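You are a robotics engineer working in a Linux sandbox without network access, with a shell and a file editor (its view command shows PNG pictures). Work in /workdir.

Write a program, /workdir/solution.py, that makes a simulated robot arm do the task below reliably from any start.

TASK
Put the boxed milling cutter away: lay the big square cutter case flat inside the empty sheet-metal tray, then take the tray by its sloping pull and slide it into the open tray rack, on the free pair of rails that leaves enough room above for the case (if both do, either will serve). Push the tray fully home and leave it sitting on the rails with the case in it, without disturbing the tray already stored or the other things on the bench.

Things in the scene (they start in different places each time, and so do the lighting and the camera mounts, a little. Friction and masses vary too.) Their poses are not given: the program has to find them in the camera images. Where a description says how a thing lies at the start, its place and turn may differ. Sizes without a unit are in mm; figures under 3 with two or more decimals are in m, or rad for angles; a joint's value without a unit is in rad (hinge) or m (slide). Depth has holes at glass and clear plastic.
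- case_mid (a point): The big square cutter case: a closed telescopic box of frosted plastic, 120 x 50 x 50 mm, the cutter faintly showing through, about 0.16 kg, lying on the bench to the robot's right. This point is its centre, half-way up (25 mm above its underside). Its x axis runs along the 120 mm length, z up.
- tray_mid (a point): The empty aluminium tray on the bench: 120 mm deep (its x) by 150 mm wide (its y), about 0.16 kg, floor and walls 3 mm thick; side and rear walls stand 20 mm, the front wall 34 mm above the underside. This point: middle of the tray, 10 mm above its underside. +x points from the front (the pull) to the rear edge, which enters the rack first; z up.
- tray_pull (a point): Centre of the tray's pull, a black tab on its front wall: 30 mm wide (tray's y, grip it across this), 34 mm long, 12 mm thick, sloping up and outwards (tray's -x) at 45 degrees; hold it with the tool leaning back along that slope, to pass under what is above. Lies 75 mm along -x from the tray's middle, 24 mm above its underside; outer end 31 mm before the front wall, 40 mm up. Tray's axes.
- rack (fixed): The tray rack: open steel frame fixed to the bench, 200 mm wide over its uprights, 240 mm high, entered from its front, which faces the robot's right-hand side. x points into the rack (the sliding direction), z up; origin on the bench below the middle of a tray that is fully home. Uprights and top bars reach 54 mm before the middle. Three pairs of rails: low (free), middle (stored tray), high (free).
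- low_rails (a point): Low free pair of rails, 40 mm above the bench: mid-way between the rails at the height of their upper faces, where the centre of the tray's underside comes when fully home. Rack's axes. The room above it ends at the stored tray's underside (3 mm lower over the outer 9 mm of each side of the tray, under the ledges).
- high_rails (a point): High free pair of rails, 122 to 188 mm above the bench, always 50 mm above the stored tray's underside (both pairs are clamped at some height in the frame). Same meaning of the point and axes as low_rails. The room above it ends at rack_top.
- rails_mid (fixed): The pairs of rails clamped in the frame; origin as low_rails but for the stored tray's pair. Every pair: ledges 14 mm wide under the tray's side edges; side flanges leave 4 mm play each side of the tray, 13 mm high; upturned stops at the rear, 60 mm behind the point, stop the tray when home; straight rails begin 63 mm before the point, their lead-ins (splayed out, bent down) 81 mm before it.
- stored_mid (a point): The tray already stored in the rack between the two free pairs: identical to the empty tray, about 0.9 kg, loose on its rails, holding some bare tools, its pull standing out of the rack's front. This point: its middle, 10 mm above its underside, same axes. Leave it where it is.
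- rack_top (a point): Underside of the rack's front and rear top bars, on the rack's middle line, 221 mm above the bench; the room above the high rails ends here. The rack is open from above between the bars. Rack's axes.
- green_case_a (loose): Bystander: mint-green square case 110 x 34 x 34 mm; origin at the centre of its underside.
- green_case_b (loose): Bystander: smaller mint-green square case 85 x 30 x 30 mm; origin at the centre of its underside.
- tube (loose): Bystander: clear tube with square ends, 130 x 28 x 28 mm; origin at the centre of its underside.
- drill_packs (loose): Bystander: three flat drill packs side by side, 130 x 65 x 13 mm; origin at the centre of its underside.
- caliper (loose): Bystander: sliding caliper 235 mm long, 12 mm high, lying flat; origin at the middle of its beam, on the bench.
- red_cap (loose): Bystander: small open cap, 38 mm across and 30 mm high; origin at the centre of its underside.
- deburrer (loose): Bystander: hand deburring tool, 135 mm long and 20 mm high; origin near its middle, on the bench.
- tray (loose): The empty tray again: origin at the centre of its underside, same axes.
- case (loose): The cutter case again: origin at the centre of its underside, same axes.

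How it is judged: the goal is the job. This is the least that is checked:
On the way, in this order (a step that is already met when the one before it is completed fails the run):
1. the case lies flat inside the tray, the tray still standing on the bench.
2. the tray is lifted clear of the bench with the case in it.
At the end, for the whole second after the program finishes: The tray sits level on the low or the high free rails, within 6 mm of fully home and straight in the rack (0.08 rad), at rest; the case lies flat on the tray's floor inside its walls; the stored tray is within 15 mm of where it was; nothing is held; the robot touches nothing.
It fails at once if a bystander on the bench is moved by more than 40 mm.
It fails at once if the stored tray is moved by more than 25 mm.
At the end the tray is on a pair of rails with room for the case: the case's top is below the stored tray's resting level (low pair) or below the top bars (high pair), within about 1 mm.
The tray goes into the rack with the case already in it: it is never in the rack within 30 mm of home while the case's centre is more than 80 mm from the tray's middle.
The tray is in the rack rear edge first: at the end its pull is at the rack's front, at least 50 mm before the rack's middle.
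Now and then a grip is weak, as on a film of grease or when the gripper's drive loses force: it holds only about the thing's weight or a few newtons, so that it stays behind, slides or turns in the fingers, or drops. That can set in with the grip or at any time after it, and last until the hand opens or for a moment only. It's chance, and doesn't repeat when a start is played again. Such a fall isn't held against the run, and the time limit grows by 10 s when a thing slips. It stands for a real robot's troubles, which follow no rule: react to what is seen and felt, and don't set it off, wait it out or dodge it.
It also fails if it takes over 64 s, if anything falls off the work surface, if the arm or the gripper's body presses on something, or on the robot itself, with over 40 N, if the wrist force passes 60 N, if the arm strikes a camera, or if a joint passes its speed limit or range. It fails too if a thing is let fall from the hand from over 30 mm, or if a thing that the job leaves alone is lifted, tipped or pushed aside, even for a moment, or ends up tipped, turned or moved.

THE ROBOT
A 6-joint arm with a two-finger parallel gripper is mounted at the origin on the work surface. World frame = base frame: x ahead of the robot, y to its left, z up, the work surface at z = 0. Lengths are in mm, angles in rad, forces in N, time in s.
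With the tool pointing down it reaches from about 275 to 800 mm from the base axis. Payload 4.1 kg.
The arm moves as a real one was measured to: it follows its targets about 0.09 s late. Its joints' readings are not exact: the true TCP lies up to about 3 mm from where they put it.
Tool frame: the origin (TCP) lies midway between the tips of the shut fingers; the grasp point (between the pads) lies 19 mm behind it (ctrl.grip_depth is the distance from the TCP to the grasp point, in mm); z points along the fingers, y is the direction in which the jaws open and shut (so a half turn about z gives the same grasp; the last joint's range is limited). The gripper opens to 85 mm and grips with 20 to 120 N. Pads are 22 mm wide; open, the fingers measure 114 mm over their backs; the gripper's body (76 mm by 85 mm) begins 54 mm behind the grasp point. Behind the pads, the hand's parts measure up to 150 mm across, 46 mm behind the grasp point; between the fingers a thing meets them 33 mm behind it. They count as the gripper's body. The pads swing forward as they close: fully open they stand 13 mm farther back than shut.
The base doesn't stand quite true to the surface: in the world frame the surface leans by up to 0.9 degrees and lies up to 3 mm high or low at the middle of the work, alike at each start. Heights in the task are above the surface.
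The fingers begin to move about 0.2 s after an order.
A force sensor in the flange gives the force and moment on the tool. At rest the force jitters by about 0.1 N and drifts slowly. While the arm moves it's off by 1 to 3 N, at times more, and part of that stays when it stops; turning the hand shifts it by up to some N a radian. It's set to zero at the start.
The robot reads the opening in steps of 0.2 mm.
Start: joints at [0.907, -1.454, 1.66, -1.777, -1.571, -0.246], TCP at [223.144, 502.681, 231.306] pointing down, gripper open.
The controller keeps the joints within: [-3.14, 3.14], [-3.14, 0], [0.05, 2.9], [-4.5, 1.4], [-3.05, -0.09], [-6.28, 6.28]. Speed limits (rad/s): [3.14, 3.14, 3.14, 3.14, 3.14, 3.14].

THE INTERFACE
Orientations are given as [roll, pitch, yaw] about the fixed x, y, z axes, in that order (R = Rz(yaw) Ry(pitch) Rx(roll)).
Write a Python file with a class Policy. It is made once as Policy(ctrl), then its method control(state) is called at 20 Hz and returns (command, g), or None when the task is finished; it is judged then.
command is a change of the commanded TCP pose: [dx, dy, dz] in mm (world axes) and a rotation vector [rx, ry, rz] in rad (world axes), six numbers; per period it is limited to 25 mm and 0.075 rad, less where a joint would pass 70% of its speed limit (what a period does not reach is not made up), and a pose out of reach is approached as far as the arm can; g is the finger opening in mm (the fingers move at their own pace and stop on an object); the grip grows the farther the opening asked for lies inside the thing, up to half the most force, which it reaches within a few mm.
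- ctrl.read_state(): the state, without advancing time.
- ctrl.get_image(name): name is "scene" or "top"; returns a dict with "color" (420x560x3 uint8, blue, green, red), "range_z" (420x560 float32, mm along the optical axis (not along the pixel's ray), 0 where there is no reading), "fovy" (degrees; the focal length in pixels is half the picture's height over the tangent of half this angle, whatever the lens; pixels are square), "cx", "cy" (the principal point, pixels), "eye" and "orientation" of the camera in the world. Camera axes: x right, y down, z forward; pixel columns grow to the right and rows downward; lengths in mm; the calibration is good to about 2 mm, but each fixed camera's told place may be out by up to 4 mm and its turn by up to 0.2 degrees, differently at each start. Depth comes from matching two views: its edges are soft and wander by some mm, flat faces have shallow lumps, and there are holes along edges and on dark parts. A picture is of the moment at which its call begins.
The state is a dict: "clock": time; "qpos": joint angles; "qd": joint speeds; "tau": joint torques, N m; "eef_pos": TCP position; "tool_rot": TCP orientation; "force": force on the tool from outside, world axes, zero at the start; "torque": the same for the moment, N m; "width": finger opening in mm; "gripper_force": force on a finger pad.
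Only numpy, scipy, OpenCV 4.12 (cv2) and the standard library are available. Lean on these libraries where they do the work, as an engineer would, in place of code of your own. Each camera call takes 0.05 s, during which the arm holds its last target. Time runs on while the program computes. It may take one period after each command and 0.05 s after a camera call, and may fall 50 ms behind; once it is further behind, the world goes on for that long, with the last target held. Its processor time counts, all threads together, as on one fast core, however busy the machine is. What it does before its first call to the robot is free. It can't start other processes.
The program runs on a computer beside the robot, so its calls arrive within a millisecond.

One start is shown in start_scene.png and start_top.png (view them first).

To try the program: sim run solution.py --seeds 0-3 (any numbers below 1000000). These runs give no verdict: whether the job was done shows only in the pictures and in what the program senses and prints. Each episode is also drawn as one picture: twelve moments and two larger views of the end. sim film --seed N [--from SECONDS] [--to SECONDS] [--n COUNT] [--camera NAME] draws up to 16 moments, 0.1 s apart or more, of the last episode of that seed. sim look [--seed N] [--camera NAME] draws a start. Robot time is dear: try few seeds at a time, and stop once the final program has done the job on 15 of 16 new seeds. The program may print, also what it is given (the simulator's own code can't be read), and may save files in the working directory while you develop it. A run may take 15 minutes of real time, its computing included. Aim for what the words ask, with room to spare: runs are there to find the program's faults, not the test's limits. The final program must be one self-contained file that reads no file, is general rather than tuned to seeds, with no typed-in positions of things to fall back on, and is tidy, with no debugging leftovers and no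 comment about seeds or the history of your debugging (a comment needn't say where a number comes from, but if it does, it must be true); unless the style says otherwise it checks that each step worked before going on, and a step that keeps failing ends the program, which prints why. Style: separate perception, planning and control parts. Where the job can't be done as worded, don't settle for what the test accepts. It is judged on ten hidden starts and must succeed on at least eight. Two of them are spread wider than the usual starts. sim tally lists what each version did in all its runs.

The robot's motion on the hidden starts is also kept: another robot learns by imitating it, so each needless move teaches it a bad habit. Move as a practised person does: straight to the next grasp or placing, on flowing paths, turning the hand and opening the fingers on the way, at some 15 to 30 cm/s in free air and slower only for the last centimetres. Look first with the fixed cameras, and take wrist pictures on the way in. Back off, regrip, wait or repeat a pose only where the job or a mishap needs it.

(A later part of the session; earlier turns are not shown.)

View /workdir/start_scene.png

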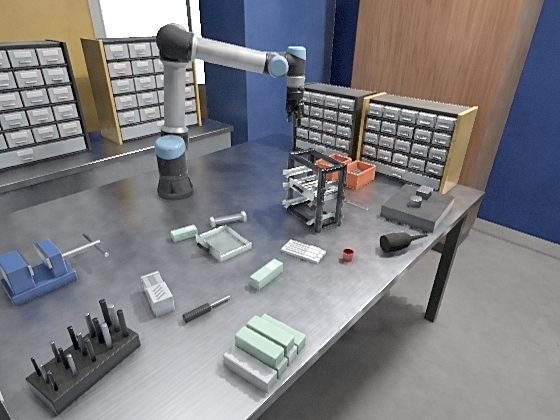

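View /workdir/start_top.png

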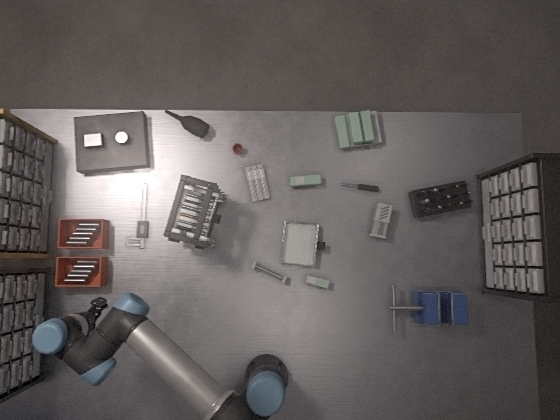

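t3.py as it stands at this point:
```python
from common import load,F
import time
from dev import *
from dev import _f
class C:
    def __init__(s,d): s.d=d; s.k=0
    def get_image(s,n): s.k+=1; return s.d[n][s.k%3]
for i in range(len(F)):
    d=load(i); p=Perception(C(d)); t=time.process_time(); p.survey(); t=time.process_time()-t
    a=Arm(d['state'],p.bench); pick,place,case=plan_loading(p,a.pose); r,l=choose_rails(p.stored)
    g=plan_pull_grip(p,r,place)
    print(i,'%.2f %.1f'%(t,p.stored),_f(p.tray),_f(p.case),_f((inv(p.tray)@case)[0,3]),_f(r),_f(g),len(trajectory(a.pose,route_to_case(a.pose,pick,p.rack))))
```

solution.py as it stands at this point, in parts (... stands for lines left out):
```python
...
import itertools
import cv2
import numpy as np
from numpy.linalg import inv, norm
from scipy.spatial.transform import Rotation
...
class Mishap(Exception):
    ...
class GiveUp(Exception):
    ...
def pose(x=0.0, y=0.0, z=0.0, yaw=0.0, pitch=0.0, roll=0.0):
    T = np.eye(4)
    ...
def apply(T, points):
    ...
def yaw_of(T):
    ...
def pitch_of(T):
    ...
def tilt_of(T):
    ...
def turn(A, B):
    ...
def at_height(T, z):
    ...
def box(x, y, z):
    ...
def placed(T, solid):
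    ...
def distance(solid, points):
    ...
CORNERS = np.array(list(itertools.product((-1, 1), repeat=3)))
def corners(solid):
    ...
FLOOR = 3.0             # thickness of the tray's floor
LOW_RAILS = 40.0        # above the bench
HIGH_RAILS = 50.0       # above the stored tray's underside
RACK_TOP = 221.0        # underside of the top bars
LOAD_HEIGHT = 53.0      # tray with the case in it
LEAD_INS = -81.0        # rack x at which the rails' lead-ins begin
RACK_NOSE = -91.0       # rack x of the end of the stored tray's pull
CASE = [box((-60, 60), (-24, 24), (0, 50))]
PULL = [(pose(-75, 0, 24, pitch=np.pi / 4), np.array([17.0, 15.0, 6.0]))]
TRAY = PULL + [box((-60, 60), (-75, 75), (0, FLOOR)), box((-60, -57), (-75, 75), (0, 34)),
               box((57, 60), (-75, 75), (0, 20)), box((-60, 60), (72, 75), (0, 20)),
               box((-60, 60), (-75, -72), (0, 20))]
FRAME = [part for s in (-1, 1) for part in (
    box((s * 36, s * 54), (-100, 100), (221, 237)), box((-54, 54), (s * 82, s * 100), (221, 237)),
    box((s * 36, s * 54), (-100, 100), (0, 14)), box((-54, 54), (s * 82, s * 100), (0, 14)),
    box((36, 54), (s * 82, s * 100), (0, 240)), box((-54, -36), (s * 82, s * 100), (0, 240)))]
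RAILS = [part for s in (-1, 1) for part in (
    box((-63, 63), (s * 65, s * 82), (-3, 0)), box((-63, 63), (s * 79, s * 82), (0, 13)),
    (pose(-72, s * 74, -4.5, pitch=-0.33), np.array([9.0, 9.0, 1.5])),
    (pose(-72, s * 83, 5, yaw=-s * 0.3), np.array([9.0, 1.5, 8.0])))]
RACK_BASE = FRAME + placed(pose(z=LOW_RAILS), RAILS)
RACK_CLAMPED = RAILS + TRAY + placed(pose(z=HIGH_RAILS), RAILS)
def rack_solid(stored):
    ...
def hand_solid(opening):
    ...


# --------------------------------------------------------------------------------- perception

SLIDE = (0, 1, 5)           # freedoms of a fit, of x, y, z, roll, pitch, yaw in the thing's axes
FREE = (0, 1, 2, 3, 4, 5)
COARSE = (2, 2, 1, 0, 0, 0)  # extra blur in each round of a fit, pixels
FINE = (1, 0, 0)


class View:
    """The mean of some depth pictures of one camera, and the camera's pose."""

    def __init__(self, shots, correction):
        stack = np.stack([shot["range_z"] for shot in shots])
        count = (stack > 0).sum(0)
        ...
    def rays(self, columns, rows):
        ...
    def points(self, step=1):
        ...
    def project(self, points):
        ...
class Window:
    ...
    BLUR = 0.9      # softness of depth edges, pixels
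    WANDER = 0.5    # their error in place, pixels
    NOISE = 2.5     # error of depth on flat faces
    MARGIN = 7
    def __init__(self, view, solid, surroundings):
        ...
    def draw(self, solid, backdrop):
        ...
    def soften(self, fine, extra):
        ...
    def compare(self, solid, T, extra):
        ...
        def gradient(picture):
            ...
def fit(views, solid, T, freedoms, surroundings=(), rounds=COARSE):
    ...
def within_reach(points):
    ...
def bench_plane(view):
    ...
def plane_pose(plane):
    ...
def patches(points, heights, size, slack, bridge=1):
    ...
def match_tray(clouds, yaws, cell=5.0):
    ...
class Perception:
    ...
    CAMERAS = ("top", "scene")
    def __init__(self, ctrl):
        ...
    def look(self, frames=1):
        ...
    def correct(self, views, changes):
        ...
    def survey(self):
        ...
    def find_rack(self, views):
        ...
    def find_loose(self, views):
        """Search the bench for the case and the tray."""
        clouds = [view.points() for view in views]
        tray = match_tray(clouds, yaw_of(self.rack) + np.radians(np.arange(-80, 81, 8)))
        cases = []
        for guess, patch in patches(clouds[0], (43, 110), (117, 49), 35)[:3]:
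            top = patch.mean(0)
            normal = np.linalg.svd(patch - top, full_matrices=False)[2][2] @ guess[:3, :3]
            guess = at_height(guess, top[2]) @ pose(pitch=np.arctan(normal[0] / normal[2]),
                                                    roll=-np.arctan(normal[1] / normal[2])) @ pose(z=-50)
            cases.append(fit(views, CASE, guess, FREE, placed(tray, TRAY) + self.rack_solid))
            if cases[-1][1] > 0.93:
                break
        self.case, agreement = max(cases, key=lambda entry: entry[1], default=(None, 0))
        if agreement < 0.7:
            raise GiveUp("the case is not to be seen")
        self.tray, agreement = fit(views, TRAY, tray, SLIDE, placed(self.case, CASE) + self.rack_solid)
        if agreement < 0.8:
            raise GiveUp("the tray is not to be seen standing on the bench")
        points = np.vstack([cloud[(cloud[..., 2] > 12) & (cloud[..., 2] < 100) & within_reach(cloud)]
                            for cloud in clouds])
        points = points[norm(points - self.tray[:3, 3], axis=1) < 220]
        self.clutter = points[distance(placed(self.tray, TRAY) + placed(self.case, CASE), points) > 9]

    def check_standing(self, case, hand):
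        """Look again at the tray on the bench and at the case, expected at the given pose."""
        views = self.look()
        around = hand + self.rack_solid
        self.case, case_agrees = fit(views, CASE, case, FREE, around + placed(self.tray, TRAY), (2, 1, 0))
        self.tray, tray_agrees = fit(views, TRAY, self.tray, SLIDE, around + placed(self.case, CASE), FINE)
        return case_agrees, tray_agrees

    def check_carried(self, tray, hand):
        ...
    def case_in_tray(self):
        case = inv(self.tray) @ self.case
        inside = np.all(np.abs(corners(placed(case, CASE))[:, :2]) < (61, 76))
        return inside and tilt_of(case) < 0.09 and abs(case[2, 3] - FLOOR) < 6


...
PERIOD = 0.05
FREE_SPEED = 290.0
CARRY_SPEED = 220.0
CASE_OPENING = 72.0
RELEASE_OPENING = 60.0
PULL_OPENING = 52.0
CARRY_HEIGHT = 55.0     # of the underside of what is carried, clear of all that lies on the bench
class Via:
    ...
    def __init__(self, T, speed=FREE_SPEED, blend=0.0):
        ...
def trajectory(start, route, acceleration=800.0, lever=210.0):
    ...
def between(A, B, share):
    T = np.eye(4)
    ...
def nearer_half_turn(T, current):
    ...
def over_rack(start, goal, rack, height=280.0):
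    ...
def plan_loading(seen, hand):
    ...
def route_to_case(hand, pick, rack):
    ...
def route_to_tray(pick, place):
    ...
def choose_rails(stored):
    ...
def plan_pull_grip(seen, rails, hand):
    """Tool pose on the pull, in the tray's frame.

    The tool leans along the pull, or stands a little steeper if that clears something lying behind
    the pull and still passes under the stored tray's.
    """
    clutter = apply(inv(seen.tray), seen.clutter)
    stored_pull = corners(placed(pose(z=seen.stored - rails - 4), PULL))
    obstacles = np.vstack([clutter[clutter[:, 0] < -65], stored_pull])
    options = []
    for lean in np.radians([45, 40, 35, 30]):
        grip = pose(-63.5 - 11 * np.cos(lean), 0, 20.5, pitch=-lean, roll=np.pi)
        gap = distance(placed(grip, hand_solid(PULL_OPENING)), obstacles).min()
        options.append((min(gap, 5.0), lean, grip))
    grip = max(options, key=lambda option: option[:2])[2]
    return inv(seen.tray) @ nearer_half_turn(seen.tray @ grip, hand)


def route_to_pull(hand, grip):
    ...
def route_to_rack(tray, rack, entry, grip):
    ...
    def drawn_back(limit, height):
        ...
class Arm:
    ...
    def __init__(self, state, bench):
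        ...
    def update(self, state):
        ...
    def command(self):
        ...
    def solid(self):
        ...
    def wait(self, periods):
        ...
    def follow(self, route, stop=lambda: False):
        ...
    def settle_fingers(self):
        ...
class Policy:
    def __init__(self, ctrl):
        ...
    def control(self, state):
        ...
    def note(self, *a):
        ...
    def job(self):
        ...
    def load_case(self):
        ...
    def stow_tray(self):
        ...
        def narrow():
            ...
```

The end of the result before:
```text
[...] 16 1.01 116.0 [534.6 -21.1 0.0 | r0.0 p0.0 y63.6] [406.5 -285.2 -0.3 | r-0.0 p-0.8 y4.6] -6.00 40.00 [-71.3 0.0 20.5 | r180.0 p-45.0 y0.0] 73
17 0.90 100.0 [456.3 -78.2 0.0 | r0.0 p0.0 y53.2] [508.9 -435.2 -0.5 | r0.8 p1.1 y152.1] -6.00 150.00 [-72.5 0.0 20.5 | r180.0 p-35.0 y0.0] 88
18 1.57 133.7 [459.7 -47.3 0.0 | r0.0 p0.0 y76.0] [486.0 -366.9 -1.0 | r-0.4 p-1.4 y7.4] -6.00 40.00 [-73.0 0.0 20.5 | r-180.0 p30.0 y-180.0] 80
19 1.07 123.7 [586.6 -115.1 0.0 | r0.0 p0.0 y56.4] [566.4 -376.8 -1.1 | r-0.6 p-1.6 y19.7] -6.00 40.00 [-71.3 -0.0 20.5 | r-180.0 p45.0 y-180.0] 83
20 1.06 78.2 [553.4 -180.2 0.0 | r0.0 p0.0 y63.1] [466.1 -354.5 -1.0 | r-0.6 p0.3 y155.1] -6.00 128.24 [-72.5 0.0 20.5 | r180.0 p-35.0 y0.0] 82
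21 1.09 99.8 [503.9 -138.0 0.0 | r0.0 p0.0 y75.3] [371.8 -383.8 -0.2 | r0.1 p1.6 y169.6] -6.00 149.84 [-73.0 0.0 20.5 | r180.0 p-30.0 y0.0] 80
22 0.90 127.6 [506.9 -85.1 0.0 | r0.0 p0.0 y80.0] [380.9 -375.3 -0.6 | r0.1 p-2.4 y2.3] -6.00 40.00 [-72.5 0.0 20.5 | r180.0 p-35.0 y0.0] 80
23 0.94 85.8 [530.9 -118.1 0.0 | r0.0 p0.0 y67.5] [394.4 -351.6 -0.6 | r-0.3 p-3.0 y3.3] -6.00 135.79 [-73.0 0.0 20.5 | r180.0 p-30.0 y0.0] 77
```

```bash
cd /workdir; python3 - <<'E'
s=open('solution.py').read()
old=s[s.index("        points = np.vstack([cloud[(cloud[..., 2] > 12)"):s.index("    def check_standing")]
s=s.replace(old,'''        if tilt_of(self.case) < LYING_FLAT:
            self.case = pose(*self.case[:2, 3], 0, yaw_of(self.case))
        x, y, z = apply(inv(self.tray), clouds[0]).transpose(2, 0, 1)
        behind_pull = (x > -200) & (x < -70) & (abs(y) < 100) & ((x < -98) | (abs(y) > 23))
        self.clutter = clouds[0][behind_pull & (z > 15) & (z < 60)]

''')
s=s.replace("FINE = (1, 0, 0)\n","FINE = (1, 0, 0)\nLYING_FLAT = 0.1            # a case fitted with less tilt than this lies flat\n").replace("tilt_of(case) < 0.09","tilt_of(case) < LYING_FLAT")
s=s.replace('''    clutter = apply(inv(seen.tray), seen.clutter)
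''','').replace("clutter[clutter[:, 0] < -65]","apply(inv(seen.tray), seen.clutter)")
open('solution.py','w').write(s)
E
cat solution.py devtail.py > dev.py; OMP_NUM_THREADS=1 python3 t3.py | awk '{print $1,$2,$3,$(NF-8),$(NF-2)}' | tr '\n' ';'; sim run dev.py --seeds 0
```

```text
0 1.06 126.4 40.00 p-45.0;1 0.96 111.6 40.00 p45.0;2 0.98 125.0 40.00 p45.0;3 0.96 98.5 148.54 p45.0;4 0.95 83.9 133.92 p-45.0;5 0.81 103.2 153.18 p45.0;6 0.95 78.0 128.04 p-45.0;7 0.93 129.4 40.00 p45.0;8 0.97 72.2 122.17 p-45.0;9 0.96 100.8 150.83 p-35.0;10 0.93 117.3 40.00 p45.0;11 0.91 76.5 126.46 p45.0;12 1.02 115.9 40.00 p-45.0;13 0.97 112.1 40.00 p-45.0;14 0.90 123.2 40.00 p-45.0;15 0.83 119.1 40.00 p-45.0;16 0.83 116.0 40.00 p-45.0;17 0.90 100.0 150.00 p45.0;18 1.01 133.7 40.00 p45.0;19 0.98 123.7 40.00 p45.0;20 0.97 78.2 128.24 p-45.0;21 1.02 99.8 149.84 p45.0;22 0.88 127.6 40.00 p-45.0;23 0.91 85.8 135.79 p-45.0;seed 0: ran (18.42 s, 0.22 s of it while the program computed)
  peaks (forces smoothed over 0.04 s; joint_speed as a share of its limit): {'wrist_N': 13.34, 'joint_speed': 0.31}
  printed:
    0.00 to case 111.72 [488.7 315.2 0.0 | r0.0 p0.0 y60.3] [588.7 -174.3 0.0 | r0.0 p0.0 y59.3] [521.6 -398.7 0.0 | r0.0 p0.0 y163.3]
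    4.77 close
    5.22 carry 48.96
    7.52 release [585.6 -179.4 4.0 | r0.0 p0.0 y149.3]
    7.52 standing (0.70 0.74) [588.5 -174.7 0.0 | r0.0 p0.0 y59.4] [585.7 -179.3 2.9 | r-0.0 p1.8 y149.1] True
    7.72 to pull 40.00 4.00 [-71.3 0.0 20.5 | r-180.0 p45.0 y-180.0]
    10.32 standing (0.97 0.94) [588.5 -174.2 0.0 | r0.0 p0.0 y59.4] [585.8 -178.4 2.3 | r-0.9 p1.8 y147.6] True
    10.67 lift 28.56
    13.17 carried (0.95 0.95) [0.9 1.3 -1.0 | r0.3 p1.0 y0.4] [-5.4 0.6 3.0 | r0.0 p0.0 y88.8]
    15.42 pushed False [-0.8 -0.0 0.5 | r0.0 p0.1 y-0.0]
    15.92 lowered False [-1.0 -0.1 -0.7 | r0.0 p0.1 y-0.0]
    17.02 final (0.89 0.94) [-2.2 -2.2 0.9 | r-1.8 p0.3 y-0.9] [-0.2 1.4 3.0 | r0.0 p0.0 y84.0]
seed 0 drawn, picture: /workdir/pics/film_25_0.png
1 run
```

View /workdir/pics/film_25_0.png

```bash
cd /workdir; cat > lg.py <<'E'
import pickle,glob,sys,numpy as np
from solution import *
np.set_printoptions(precision=2,suppress=True,linewidth=200,floatmode='fixed')
L=pickle.load(open(sorted(glob.glob('data/r_*'))[int(sys.argv[1])],'rb'))
t0,t1,k=float(sys.argv[2]),float(sys.argv[3]),int(sys.argv[4])
R=L['notes'][0][1][2]
for s in L['st'][::k]:
    if t0<=s['clock']<=t1: print('%.2f'%s['clock'],apply(inv(R),s['pose'][:3,3]),(s['cmd'][:3,3]-s['pose'][:3,3])@R[:3,:3],'F',s['force']@R[:3,:3],'M',s['torque']@R[:3,:3],'w %.1f %.0f'%(s['width'],s['gripper_force']))
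E
python3 lg.py -1 0 13 3; python3 lg.py -1 13 19 1
```

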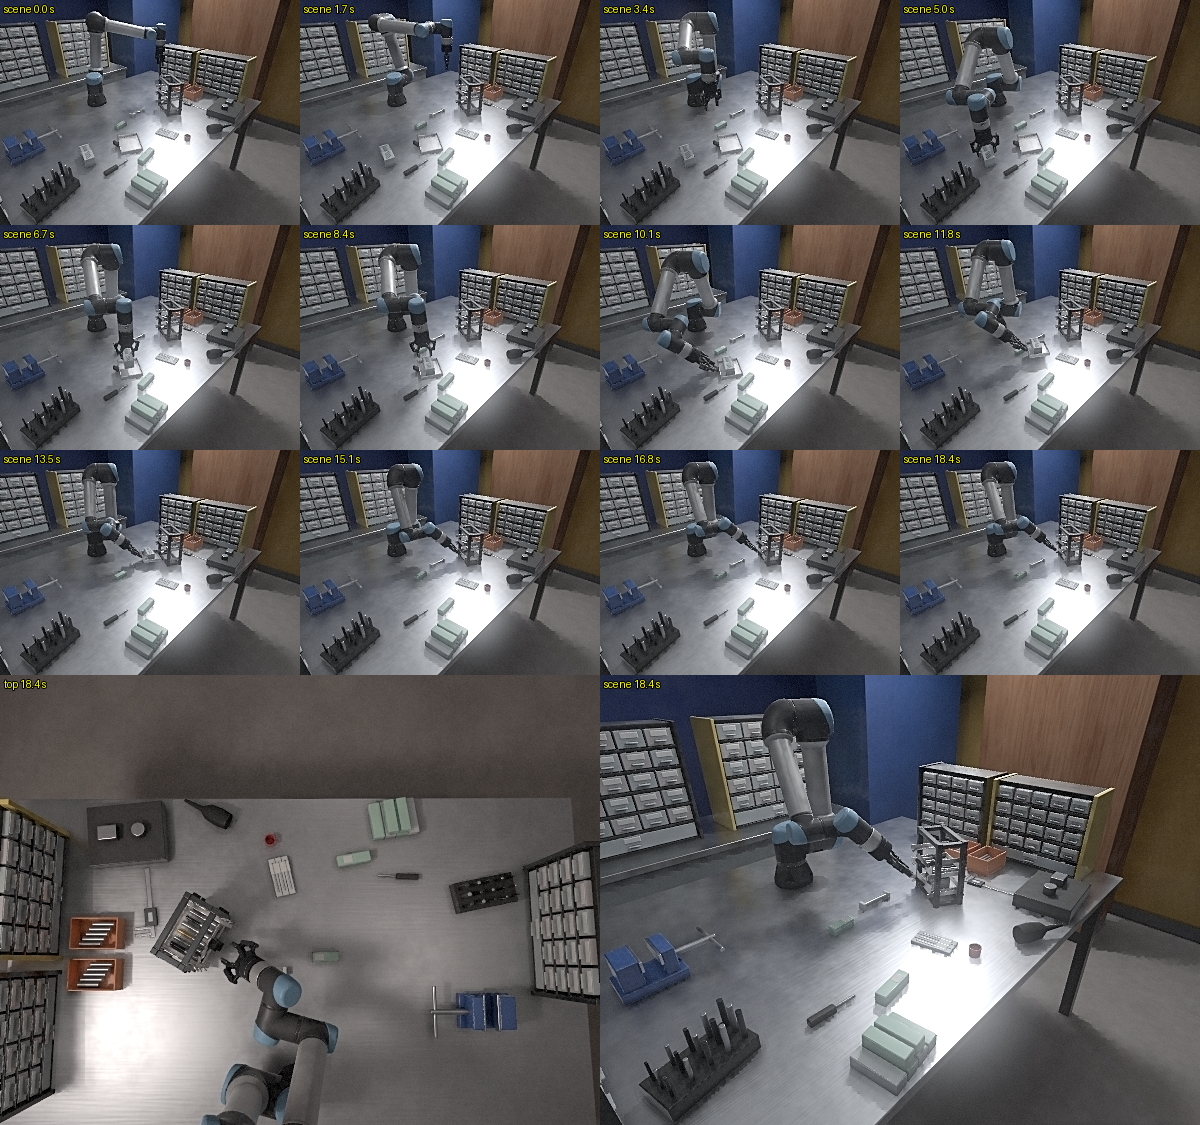

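```text
0.00 [ 31.24 321.63 233.07] [-0.61 -0.68  0.26] F [0.00 0.00 0.00] M [-0.00 -0.00  0.00] w 85.3 0
0.67 [ 29.47 319.73 233.71] [-8.02 -8.96  3.50] F [ 0.82  1.10 -0.17] M [ 0.10 -0.08  0.00] w 85.3 0
0.82 [ 18.71 307.74 238.21] [-17.46 -19.38   7.53] F [ 0.58  1.75 -0.17] M [ 0.11 -0.11 -0.00] w 73.3 0
0.97 [ -2.71 283.78 247.39] [-22.70 -25.01   9.61] F [-0.14  0.71 -1.20] M [ 0.04 -0.06 -0.00] w 72.1 0
1.12 [-29.12 254.34 258.60] [-23.22 -25.44   8.26] F [ 0.66  0.69 -0.53] M [-0.00 -0.03 -0.01] w 72.1 0
1.27 [-56.10 224.38 268.06] [-23.51 -25.74   5.93] F [ 0.54 -0.24  0.00] M [-0.01 -0.02 -0.01] w 72.1 0
1.42 [-83.40 194.07 274.81] [-23.72 -25.95   3.56] F [ 0.54 -0.30 -0.84] M [-0.01 -0.02 -0.02] w 72.1 0
1.57 [-110.92  163.51  278.77] [-23.83 -26.05   1.22] F [ 0.28 -0.41 -0.25] M [-0.02 -0.01  0.01] w 72.1 0
1.72 [-138.55  132.86  279.99] [-23.84 -26.07  -1.27] F [ 1.84 -1.65 -0.47] M [-0.07 -0.02 -0.01] w 72.1 0
1.87 [-166.16  102.20  278.25] [-23.74 -25.93  -3.92] F [ 0.91 -1.99 -0.35] M [-0.05 -0.03 -0.01] w 72.1 0
2.02 [-193.61   71.75  273.38] [-23.52 -25.69  -6.58] F [ 0.38 -1.93  0.16] M [-0.06  0.00 -0.01] w 72.1 0
2.17 [-220.76   41.61  265.42] [-23.18 -25.31  -9.20] F [ 0.32 -2.21 -0.39] M [-0.07  0.00 -0.02] w 72.1 0
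2.32 [-247.53   11.90  254.52] [-23.01 -25.10 -10.22] F [ 0.74 -2.55  0.72] M [-0.10  0.00 -0.02] w 72.1 0
2.47 [-274.13  -17.57  242.65] [-22.99 -25.13 -10.28] F [ 0.54 -3.21 -0.10] M [-0.11  0.01 -0.01] w 72.1 0
2.62 [-300.71  -47.06  230.74] [-23.00 -25.15 -10.28] F [ 0.18 -3.57 -0.26] M [-0.12 -0.02 -0.04] w 72.1 0
2.77 [-327.31  -76.56  218.83] [-22.99 -25.15 -10.30] F [ 1.48 -3.81 -1.15] M [-0.12  0.02 -0.04] w 72.1 0
2.92 [-353.91 -106.05  206.91] [-22.99 -25.16 -10.30] F [ 0.56 -4.67 -0.51] M [-0.14 -0.01 -0.03] w 72.1 0
3.07 [-380.51 -135.53  195.01] [-22.98 -25.18 -10.32] F [-0.08 -4.64 -0.03] M [-0.16  0.02 -0.04] w 72.1 0
3.22 [-407.12 -165.03  183.10] [-22.96 -25.19 -10.34] F [-1.31 -4.89  0.72] M [-0.14  0.03 -0.04] w 72.1 0
3.37 [-433.71 -194.52  171.19] [-22.95 -25.20 -10.35] F [-2.16 -5.43 -0.31] M [-0.17  0.07 -0.05] w 72.1 0
3.52 [-460.31 -224.01  159.27] [-22.94 -25.21 -10.36] F [-0.63 -5.20 -0.94] M [-0.17  0.05 -0.05] w 72.1 0
3.67 [-486.91 -253.51  147.36] [-22.94 -25.21 -10.37] F [-1.51 -4.88 -0.16] M [-0.15  0.05 -0.05] w 72.1 0
3.82 [-513.51 -283.02  135.45] [-22.92 -25.21 -10.39] F [-1.06 -7.07 -0.06] M [-0.22  0.07 -0.06] w 72.1 0
3.97 [-540.12 -312.52  123.52] [-22.90 -25.21 -10.37] F [-1.99 -5.66 -0.91] M [-0.19  0.07 -0.05] w 72.1 0
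4.12 [-566.74 -342.03  111.59] [-21.99 -24.22 -10.67] F [-2.69 -7.28 -0.07] M [-0.22  0.09 -0.07] w 72.1 0
4.27 [-590.98 -368.82   98.14] [-11.11 -12.25 -20.41] F [-3.80 -7.67  0.60] M [-0.33  0.19 -0.08] w 72.1 0
4.42 [-602.45 -381.45   72.48] [ -1.04  -1.18 -25.87] F [-3.05 -6.33  0.16] M [-0.32  0.19 -0.05] w 72.1 0
4.57 [-603.47 -382.43   43.93] [ -0.02  -0.20 -15.04] F [-2.40 -6.82 -1.32] M [-0.22  0.10 -0.06] w 72.1 0
4.72 [-603.45 -382.55   26.91] [-0.04 -0.07 -6.91] F [-2.79 -6.53 -0.21] M [-0.23  0.11 -0.07] w 72.1 0
4.87 [-603.42 -382.45   20.02] [-0.07 -0.18 -0.02] F [-3.07 -6.43 -0.37] M [-0.21  0.12 -0.07] w 72.1 0
5.02 [-603.48 -382.62   19.97] [-0.01 -0.01  0.03] F [-2.98 -6.26 -0.33] M [-0.22  0.11 -0.08] w 66.3 0
5.17 [-603.59 -382.93   20.46] [ 0.10  0.31 -0.46] F [-3.90 -6.64 -1.91] M [-0.23  0.12 -0.07] w 49.0 64
5.32 [-603.46 -382.55   20.70] [-0.02 -0.08  7.94] F [-3.09 -6.37 -2.94] M [-0.21  0.10 -0.07] w 49.0 65
5.47 [-603.38 -382.28   31.57] [-0.11 -0.35 22.85] F [-2.72 -5.94 -2.77] M [-0.20  0.09 -0.07] w 49.0 65
5.62 [-603.17 -382.47   58.70] [ 5.66  1.27 22.56] F [-3.41 -5.88 -1.20] M [-0.24  0.20 -0.06] w 49.0 65
5.77 [-594.67 -380.72   82.81] [21.65  5.38  6.19] F [-4.35 -6.85 -0.41] M [-0.25  0.29 -0.05] w 49.0 65
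5.92 [-567.47 -374.14   88.89] [33.67  8.19  0.11] F [-4.67 -7.82 -0.94] M [-0.26  0.27 -0.07] w 49.0 65
6.07 [-528.02 -364.64   88.91] [34.66  8.36  0.09] F [-2.51 -6.58 -1.14] M [-0.22  0.10 -0.07] w 49.0 65
6.22 [-487.53 -354.96   88.91] [34.63  8.36  0.09] F [-5.05 -7.58 -1.19] M [-0.25  0.14 -0.09] w 49.0 65
6.37 [-447.08 -345.27   88.90] [33.53  8.09  0.10] F [-4.28 -6.98 -1.68] M [-0.24  0.13 -0.07] w 49.0 65
6.52 [-409.40 -336.29   88.87] [21.27  5.19 -4.85] F [-3.89 -6.31 -1.65] M [-0.19 -0.01 -0.08] w 49.0 65
6.67 [-386.69 -330.99   81.18] [  5.31   1.50 -17.08] F [-2.30 -7.06 -0.22] M [-0.16 -0.06 -0.09] w 49.0 65
6.82 [-381.36 -329.42   61.67] [ -0.02  -0.07 -14.07] F [-3.96 -6.88 -1.96] M [-0.19  0.11 -0.07] w 49.0 65
6.97 [-381.36 -329.24   46.56] [-0.02 -0.25 -6.23] F [-4.49 -6.61 -1.87] M [-0.22  0.15 -0.06] w 49.0 65
7.12 [-381.37 -329.38   39.22] [-0.01 -0.11 -5.51] F [-3.64 -6.42 -0.94] M [-0.22  0.14 -0.08] w 49.0 65
7.27 [-381.36 -329.41   32.65] [-0.02 -0.08 -5.55] F [-3.48 -6.57 -1.50] M [-0.22  0.13 -0.07] w 49.0 65
7.42 [-381.35 -329.38   26.15] [-0.03 -0.11 -2.15] F [-4.41 -6.74 -1.88] M [-0.23  0.15 -0.09] w 49.0 65
7.67 [-381.37 -329.42   23.91] [-0.01 -0.06  0.09] F [-3.39 -7.47 -0.33] M [-0.25  0.11 -0.08] w 54.9 0
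7.82 [-381.38 -329.39   24.64] [ 0.00 -0.10  8.09] F [-3.37 -7.48 -0.99] M [-0.25  0.14 -0.08] w 60.0 0
7.97 [-381.41 -329.23   35.89] [ 0.02 -0.25 23.05] F [-4.34 -6.80 -1.28] M [-0.23  0.15 -0.06] w 60.0 0
8.12 [-381.65 -329.46   63.07] [-3.14  0.02 19.62] F [-3.68 -6.33  0.59] M [-0.22  0.09 -0.09] w 60.0 0
8.27 [-385.83 -329.61   83.87] [-9.05  0.32  3.34] F [-3.17 -6.55  0.68] M [-0.23  0.07 -0.08] w 60.0 0
8.42 [-396.71 -329.30   87.17] [-12.23   0.21  -0.79] F [-4.81 -6.63  0.08] M [-0.34  0.27 -0.10] w 52.0 0
8.57 [-410.87 -329.09   86.23] [-12.20   0.21  -0.68] F [-5.52 -7.68 -1.24] M [-0.41  0.46 -0.12] w 52.0 0
8.72 [-425.05 -328.86   85.35] [-12.14   0.18  -0.63] F [-6.45 -7.47 -0.53] M [-0.48  0.65 -0.14] w 52.0 0
8.87 [-439.19 -328.65   84.53] [-12.13   0.17  -0.64] F [-7.13 -5.89 -2.54] M [-0.43  0.81 -0.13] w 52.0 0
9.02 [-453.30 -328.44   83.70] [-12.15   0.17  -0.64] F [-8.10 -5.35 -2.20] M [-0.41  1.03 -0.13] w 52.0 0
9.17 [-467.42 -328.22   82.86] [-12.16   0.16  -0.63] F [-8.05 -5.51 -2.71] M [-0.36  1.14 -0.16] w 52.0 0
9.32 [-481.57 -328.05   82.06] [-11.94   0.18  -0.65] F [-7.98 -4.30 -3.20] M [-0.27  1.27 -0.14] w 52.0 0
9.47 [-494.94 -327.89   81.01] [-3.75  0.09 -4.86] F [-9.79 -4.33 -3.35] M [-0.12  1.47 -0.16] w 52.0 0
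9.62 [-497.47 -327.99   73.89] [ 12.32  -0.02 -15.31] F [-9.82 -3.72 -2.71] M [-0.03  1.52 -0.14] w 52.0 0
9.77 [-482.20 -328.19   55.37] [ 15.09  -0.09 -14.90] F [-8.92 -1.81 -3.64] M [ 0.01  1.50 -0.15] w 52.0 0
9.92 [-465.96 -328.15   39.32] [ 7.72 -0.27 -7.73] F [-8.25 -2.72 -3.70] M [-0.01  1.45 -0.16] w 52.0 0
10.07 [-456.99 -328.42   30.39] [ 7.11 -0.12 -7.15] F [-8.39 -2.81 -3.89] M [-0.01  1.47 -0.16] w 52.0 0
10.22 [-449.17 -328.48   22.56] [ 2.03 -0.10 -2.06] F [-8.81 -2.58 -4.57] M [-0.01  1.47 -0.17] w 52.0 0
10.47 [-447.12 -328.59   20.50] [-0.02  0.01 -0.00] F [-8.62 -3.14 -3.46] M [-0.02  1.46 -0.17] w 46.1 0
10.62 [-447.15 -328.77   20.73] [ 0.01  0.18 -0.23] F [-8.48 -2.82 -1.01] M [-0.11  0.97 -0.10] w 28.6 61
10.77 [-447.13 -328.54   21.20] [ 0.07 -0.00  8.09] F [-8.83 -2.91 -6.11] M [-0.16  1.93 -0.23] w 28.6 60
10.92 [-447.03 -328.15   32.17] [ 0.15 -0.28 18.73] F [-8.43 -3.32 -8.71] M [ 0.01  2.42 -0.16] w 28.6 60
11.07 [-446.83 -328.12   53.83] [ 3.34  4.72 17.31] F [-8.97 -3.35 -7.91] M [-0.05  2.38 -0.24] w 28.6 60
11.22 [-441.91 -320.82   71.75] [12.32 18.66  2.88] F [-9.82 -3.24 -7.05] M [-0.15  2.23 -0.34] w 28.6 60
11.37 [-427.11 -298.16   74.27] [15.34 23.29 -0.56] F [-9.69 -3.06 -6.65] M [-0.03  2.30 -0.19] w 28.6 60
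11.52 [-409.29 -270.88   73.38] [15.34 23.30 -0.59] F [-8.96 -3.13 -7.46] M [-0.01  2.30 -0.18] w 28.6 60
11.67 [-391.45 -243.59   72.52] [15.32 23.31 -0.64] F [-9.43 -3.35 -6.98] M [-0.01  2.30 -0.19] w 28.6 60
11.82 [-373.62 -216.28   71.58] [15.32 23.29 -0.62] F [-9.32 -2.81 -7.06] M [-0.00  2.30 -0.16] w 28.6 60
11.97 [-355.81 -189.00   70.69] [15.32 23.29 -0.64] F [-8.95 -3.09 -7.78] M [-0.02  2.32 -0.17] w 28.6 60
12.12 [-337.97 -161.71   69.79] [15.31 23.30 -0.65] F [-8.62 -3.59 -7.02] M [-0.03  2.31 -0.17] w 28.6 60
12.27 [-320.15 -134.42   68.89] [15.31 23.29 -0.66] F [-8.87 -1.98 -7.69] M [ 0.01  2.32 -0.15] w 28.6 60
12.42 [-302.32 -107.12   67.97] [15.29 23.28 -0.67] F [-8.64 -1.70 -7.46] M [-0.02  2.31 -0.17] w 28.6 60
12.57 [-284.49  -79.84   67.07] [15.29 23.29 -0.67] F [-7.56 -2.45 -7.06] M [-0.03  2.28 -0.18] w 28.6 60
12.72 [-266.66  -52.54   66.15] [15.27 23.28 -0.67] F [-9.08 -2.84 -7.54] M [-0.02  2.30 -0.17] w 28.6 60
12.87 [-249.02  -25.51   65.22] [11.94 18.15 -0.47] F [-8.91 -2.24 -7.01] M [ 0.02  2.26 -0.10] w 28.6 60
13.02 [-236.28   -5.82   64.49] [4.00 5.82 0.01] F [-8.32 -2.96 -7.50] M [ 0.07  2.22 -0.05] w 28.6 60
13.07 [-234.10   -2.42   64.37] [1.82 2.42 0.13] F [-7.24 -2.39 -6.73] M [ 0.08  2.21 -0.03] w 28.6 60
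13.12 [-232.91   -0.61   64.31] [0.63 0.61 0.19] F [-7.96 -1.99 -6.89] M [ 0.05  2.24 -0.06] w 28.6 60
13.17 [-232.49   -0.02   64.34] [0.21 0.02 0.16] F [-8.34 -2.36 -6.73] M [ 0.01  2.28 -0.09] w 28.6 60
13.32 [-232.36    0.18   64.31] [ 1.03 -0.25  0.16] F [-8.96 -3.25 -6.94] M [-0.03  2.29 -0.15] w 28.6 60
13.37 [-232.30    0.16   64.29] [ 3.80 -0.44  0.09] F [-9.14 -2.78 -6.86] M [-0.03  2.33 -0.16] w 28.6 60
13.42 [-231.63    0.05   64.30] [ 7.64 -0.66 -0.05] F [-9.39 -2.27 -6.79] M [ 0.00  2.39 -0.13] w 28.6 60
13.47 [-229.69   -0.19   64.28] [10.52 -0.73 -0.16] F [-9.88 -1.90 -6.88] M [-0.01  2.42 -0.12] w 28.6 60
13.52 [-226.26   -0.52   64.20] [11.99 -0.55 -0.15] F [-8.82 -1.94 -6.66] M [-0.02  2.35 -0.16] w 28.6 60
13.57 [-221.91   -0.80   64.07] [11.74 -0.29 -0.03] F [-9.45 -2.51 -7.31] M [-0.04  2.37 -0.18] w 28.6 60
13.62 [-217.27   -0.96   63.93] [10.55 -0.13  0.12] F [-8.83 -2.85 -7.87] M [-0.03  2.32 -0.19] w 28.6 60
13.67 [-212.91   -0.99   63.82] [ 9.64 -0.10  0.22] F [-8.19 -3.00 -7.22] M [-0.03  2.29 -0.15] w 28.6 60
13.72 [-209.03   -0.96   63.79] [ 9.21 -0.13  0.25] F [-8.37 -2.77 -7.62] M [-0.04  2.30 -0.18] w 28.6 60
13.77 [-205.44   -0.96   63.79] [ 9.08 -0.13  0.25] F [-8.61 -2.92 -7.02] M [-0.02  2.34 -0.16] w 28.6 60
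13.82 [-201.94   -0.95   63.79] [ 9.03 -0.14  0.25] F [-9.24 -2.89 -7.11] M [-0.03  2.34 -0.17] w 28.6 60
13.87 [-198.49   -0.98   63.80] [ 9.03 -0.11  0.24] F [-8.83 -1.93 -6.49] M [-0.01  2.31 -0.14] w 28.6 60
13.92 [-195.02   -0.97   63.81] [ 9.02 -0.12  0.24] F [-9.59 -2.29 -7.22] M [-0.02  2.34 -0.16] w 28.6 60
13.97 [-191.58   -0.97   63.80] [ 9.03 -0.12  0.25] F [-9.23 -1.74 -6.32] M [-0.01  2.33 -0.15] w 28.6 60
14.02 [-188.13   -0.98   63.80] [10.03 -0.11  0.24] F [-8.66 -2.69 -7.21] M [-0.04  2.33 -0.17] w 28.6 60
14.07 [-184.60   -1.00   63.81] [12.35 -0.09  0.24] F [-8.84 -2.42 -6.88] M [-0.03  2.36 -0.17] w 28.6 60
14.12 [-180.53   -1.00   63.77] [14.20 -0.09  0.27] F [-9.64 -3.03 -6.80] M [-0.02  2.41 -0.16] w 28.6 60
14.17 [-175.49   -1.09   63.81] [15.07  0.00  0.23] F [-8.93 -2.70 -6.20] M [-0.04  2.35 -0.15] w 28.6 60
14.22 [-169.86   -1.11   63.82] [15.36  0.02  0.22] F [-9.12 -2.83 -7.16] M [-0.01  2.34 -0.17] w 28.6 60
14.27 [-164.01   -1.08   63.80] [15.43 -0.01  0.24] F [-9.65 -2.66 -7.26] M [-0.02  2.33 -0.16] w 28.6 60
14.32 [-158.10   -1.06   63.79] [15.44 -0.03  0.26] F [-8.91 -2.54 -6.68] M [-0.04  2.33 -0.18] w 28.6 60
14.37 [-152.18   -1.06   63.78] [15.45 -0.03  0.26] F [-8.83 -2.60 -7.00] M [-0.03  2.33 -0.17] w 28.6 60
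14.42 [-146.27   -1.06   63.77] [15.45 -0.03  0.27] F [-8.68 -3.15 -6.99] M [-0.04  2.32 -0.18] w 28.6 60
14.47 [-140.35   -1.05   63.77] [15.45 -0.04  0.17] F [-8.81 -3.20 -6.66] M [-0.03  2.32 -0.18] w 28.6 60
14.52 [-134.43   -1.05   63.75] [15.44 -0.04 -0.04] F [-8.57 -2.58 -6.75] M [-0.01  2.33 -0.18] w 28.6 60
14.57 [-128.50   -1.05   63.69] [15.34 -0.04 -0.32] F [-9.43 -2.97 -6.88] M [ 0.00  2.34 -0.17] w 28.6 60
14.62 [-122.60   -1.07   63.52] [14.42 -0.02 -0.51] F [-9.14 -3.05 -7.17] M [-0.04  2.31 -0.17] w 28.6 60
14.67 [-116.79   -1.05   63.25] [13.53 -0.04 -0.58] F [-8.03 -2.82 -6.84] M [-0.01  2.27 -0.15] w 28.6 60
14.72 [-111.40   -1.00   62.90] [13.06 -0.09 -0.59] F [-8.93 -2.65 -6.98] M [-0.01  2.30 -0.17] w 28.6 60
14.77 [-106.33   -1.02   62.56] [12.91 -0.07 -0.60] F [-8.11 -2.85 -6.45] M [-0.02  2.30 -0.16] w 28.6 60
14.82 [-101.35   -1.01   62.21] [12.86 -0.08 -0.60] F [-8.97 -2.65 -6.78] M [-0.01  2.34 -0.17] w 28.6 60
14.87 [-96.44  -1.03  61.85] [12.85 -0.06 -0.59] F [-9.32 -2.71 -7.56] M [-0.04  2.34 -0.19] w 28.6 60
14.92 [-91.51  -1.02  61.50] [11.73 -0.07 -0.44] F [-9.31 -3.36 -7.74] M [-0.02  2.33 -0.16] w 28.6 60
14.97 [-86.68  -1.03  61.15] [ 8.73 -0.06 -0.11] F [-8.61 -2.41 -6.72] M [-0.02  2.28 -0.17] w 28.6 60
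15.02 [-82.50  -1.02  60.89] [ 5.34 -0.07  0.15] F [-8.25 -2.71 -7.59] M [-0.04  2.22 -0.17] w 28.6 60
15.07 [-79.67  -0.96  60.73] [ 3.25 -0.13  0.31] F [-8.21 -2.55 -6.78] M [-0.03  2.25 -0.16] w 28.6 60
15.12 [-78.06  -0.91  60.68] [ 2.38 -0.18  0.37] F [-8.67 -2.48 -6.79] M [-0.01  2.30 -0.16] w 28.6 60
15.17 [-77.06  -0.91  60.70] [ 2.12 -0.18  0.35] F [-9.29 -2.03 -6.84] M [-0.01  2.32 -0.17] w 28.6 60
15.22 [-76.26  -0.93  60.70] [ 2.06 -0.16  0.35] F [-9.20 -2.75 -6.83] M [-0.03  2.32 -0.16] w 28.6 60
15.27 [-75.51  -0.94  60.70] [ 2.05 -0.15  0.34] F [-9.22 -2.83 -6.80] M [-0.04  2.32 -0.16] w 28.6 60
15.32 [-74.78  -0.97  60.71] [ 2.06 -0.12  0.34] F [-9.29 -3.07 -6.87] M [-0.02  2.33 -0.16] w 28.6 60
15.37 [-74.04  -0.98  60.70] [ 2.06 -0.11  0.34] F [-9.15 -2.79 -7.40] M [-0.03  2.34 -0.18] w 28.6 60
15.42 [-73.40  -1.07  60.63] [0.00 0.00 0.00] F [-17.12  -3.62  -6.05] M [-0.21  3.56 -0.04] w 28.6 61
15.47 [-73.05  -1.25  60.45] [-0.35  0.18  0.19] F [-21.73  -4.73  -5.51] M [-0.29  4.38  0.11] w 28.6 62
15.52 [-73.35  -1.19  60.27] [-0.05  0.12  0.37] F [-15.20  -1.84  -6.46] M [0.16 3.23 0.45] w 28.6 61
15.57 [-73.54  -0.96  60.20] [ 0.14 -0.12  0.43] F [-12.26  -2.34  -7.16] M [0.13 2.89 0.24] w 28.6 61
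15.62 [-73.60  -0.96  60.22] [ 0.20 -0.11  0.22] F [-11.43  -2.80  -7.01] M [0.07 2.77 0.12] w 28.6 61
15.67 [-73.63  -0.97  60.20] [ 0.23 -0.10  0.05] F [-11.19  -2.65  -7.36] M [0.05 2.73 0.10] w 28.6 61
15.72 [-73.63  -0.96  60.10] [ 0.22 -0.12 -0.06] F [-11.33  -2.87  -6.94] M [0.05 2.78 0.12] w 28.6 61
15.77 [-73.64  -0.96  59.94] [ 0.23 -0.11 -0.25] F [-12.21  -2.97  -6.60] M [0.06 2.81 0.12] w 28.6 61
15.82 [-73.64  -0.98  59.75] [ 0.24 -0.10 -0.45] F [-12.91  -2.83  -5.68] M [0.00 2.71 0.11] w 28.6 61
15.87 [-73.61  -1.08  59.57] [ 0.21  0.01 -0.66] F [-14.65  -2.28  -3.06] M [-0.03  2.55  0.20] w 28.6 61
15.92 [-73.52  -1.20  59.46] [0.00 0.00 0.00] F [-18.18  -2.08   2.81] M [0.12 2.10 0.36] w 28.6 62
15.97 [-73.45  -1.36  59.43] [-0.08  0.16  0.03] F [-19.43  -1.61   5.94] M [0.27 1.82 0.54] w 28.6 62
16.02 [-73.50  -1.38  59.49] [-0.02  0.18 -0.03] F [-13.07  -2.66  -0.37] M [0.03 1.83 0.29] w 28.6 61
16.07 [-73.54  -1.31  59.50] [ 0.01  0.11 -0.04] F [-12.13  -2.73  -1.97] M [0.03 1.89 0.30] w 28.6 61
16.12 [-73.54  -1.29  59.51] [ 0.02  0.09 -0.06] F [-11.83  -2.56  -1.78] M [0.01 1.85 0.26] w 28.6 61
16.17 [-73.54  -1.20  59.45] [0.02 0.00 0.01] F [-8.57 -2.67 -3.97] M [-0.01  1.48 -0.17] w 34.5 0
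16.22 [-73.51  -1.21  59.48] [-0.01  0.01 -0.02] F [-8.65 -2.52 -3.86] M [-0.02  1.48 -0.15] w 41.8 0
16.27 [-73.52  -1.21  59.47] [ 0.00  0.02 -0.01] F [-8.82 -2.76 -3.87] M [-0.02  1.48 -0.15] w 45.9 0
16.32 [-73.51  -1.22  59.49] [-0.66  0.02  0.59] F [-8.55 -2.35 -4.06] M [-0.03  1.49 -0.14] w 46.1 0
16.37 [-73.57  -1.19  59.49] [-2.38 -0.01  2.32] F [-8.51 -2.66 -4.17] M [-0.02  1.49 -0.16] w 46.1 0
16.42 [-74.02  -1.18  59.89] [-4.93 -0.01  4.83] F [-8.46 -2.76 -4.67] M [-0.01  1.50 -0.16] w 46.1 0
16.47 [-75.31  -1.06  61.00] [-7.87 -0.14  7.82] F [-7.90 -2.86 -4.66] M [-0.03  1.49 -0.16] w 46.1 0
16.52 [-77.66  -1.10  63.26] [-10.94  -0.09  10.82] F [-7.50 -2.69 -4.56] M [-0.03  1.50 -0.16] w 46.1 0
16.57 [-81.20  -1.11  66.66] [-13.86  -0.08  13.69] F [-7.34 -2.59 -4.73] M [-0.02  1.47 -0.14] w 46.1 0
16.62 [-85.92  -1.11  71.23] [-15.58  -0.07  15.38] F [-8.33 -2.57 -4.92] M [-0.03  1.50 -0.15] w 46.1 0
16.67 [-91.68  -1.18  76.84] [-15.25  -0.00  15.03] F [-7.87 -2.50 -4.02] M [-0.00  1.46 -0.14] w 46.1 0
16.72 [-97.83  -1.24  82.90] [-13.32   0.06  13.07] F [-7.89 -2.07 -4.40] M [ 0.00  1.49 -0.13] w 46.1 0
16.77 [-103.54   -1.31   88.61] [-10.62   0.13  10.27] F [-9.20 -2.63 -3.85] M [-0.01  1.49 -0.15] w 46.1 0
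16.82 [-108.33   -1.36   93.41] [-7.61  0.18  7.21] F [-8.76 -3.02 -3.36] M [-0.01  1.50 -0.16] w 46.1 0
16.87 [-111.99   -1.44   97.08] [-4.59  0.26  4.15] F [-8.96 -3.45 -2.94] M [-0.04  1.47 -0.16] w 46.1 0
16.92 [-114.48   -1.40   99.49] [-2.10  0.22  1.74] F [-9.19 -3.36 -3.62] M [-0.04  1.50 -0.18] w 46.1 0
16.97 [-115.83   -1.39  100.83] [-0.75  0.21  0.41] F [-9.73 -2.89 -3.90] M [-0.01  1.51 -0.16] w 46.1 0
17.02 [-116.37   -1.35  101.28] [-0.22  0.17 -0.04] F [-8.88 -3.14 -3.84] M [-0.03  1.49 -0.17] w 46.1 0
```

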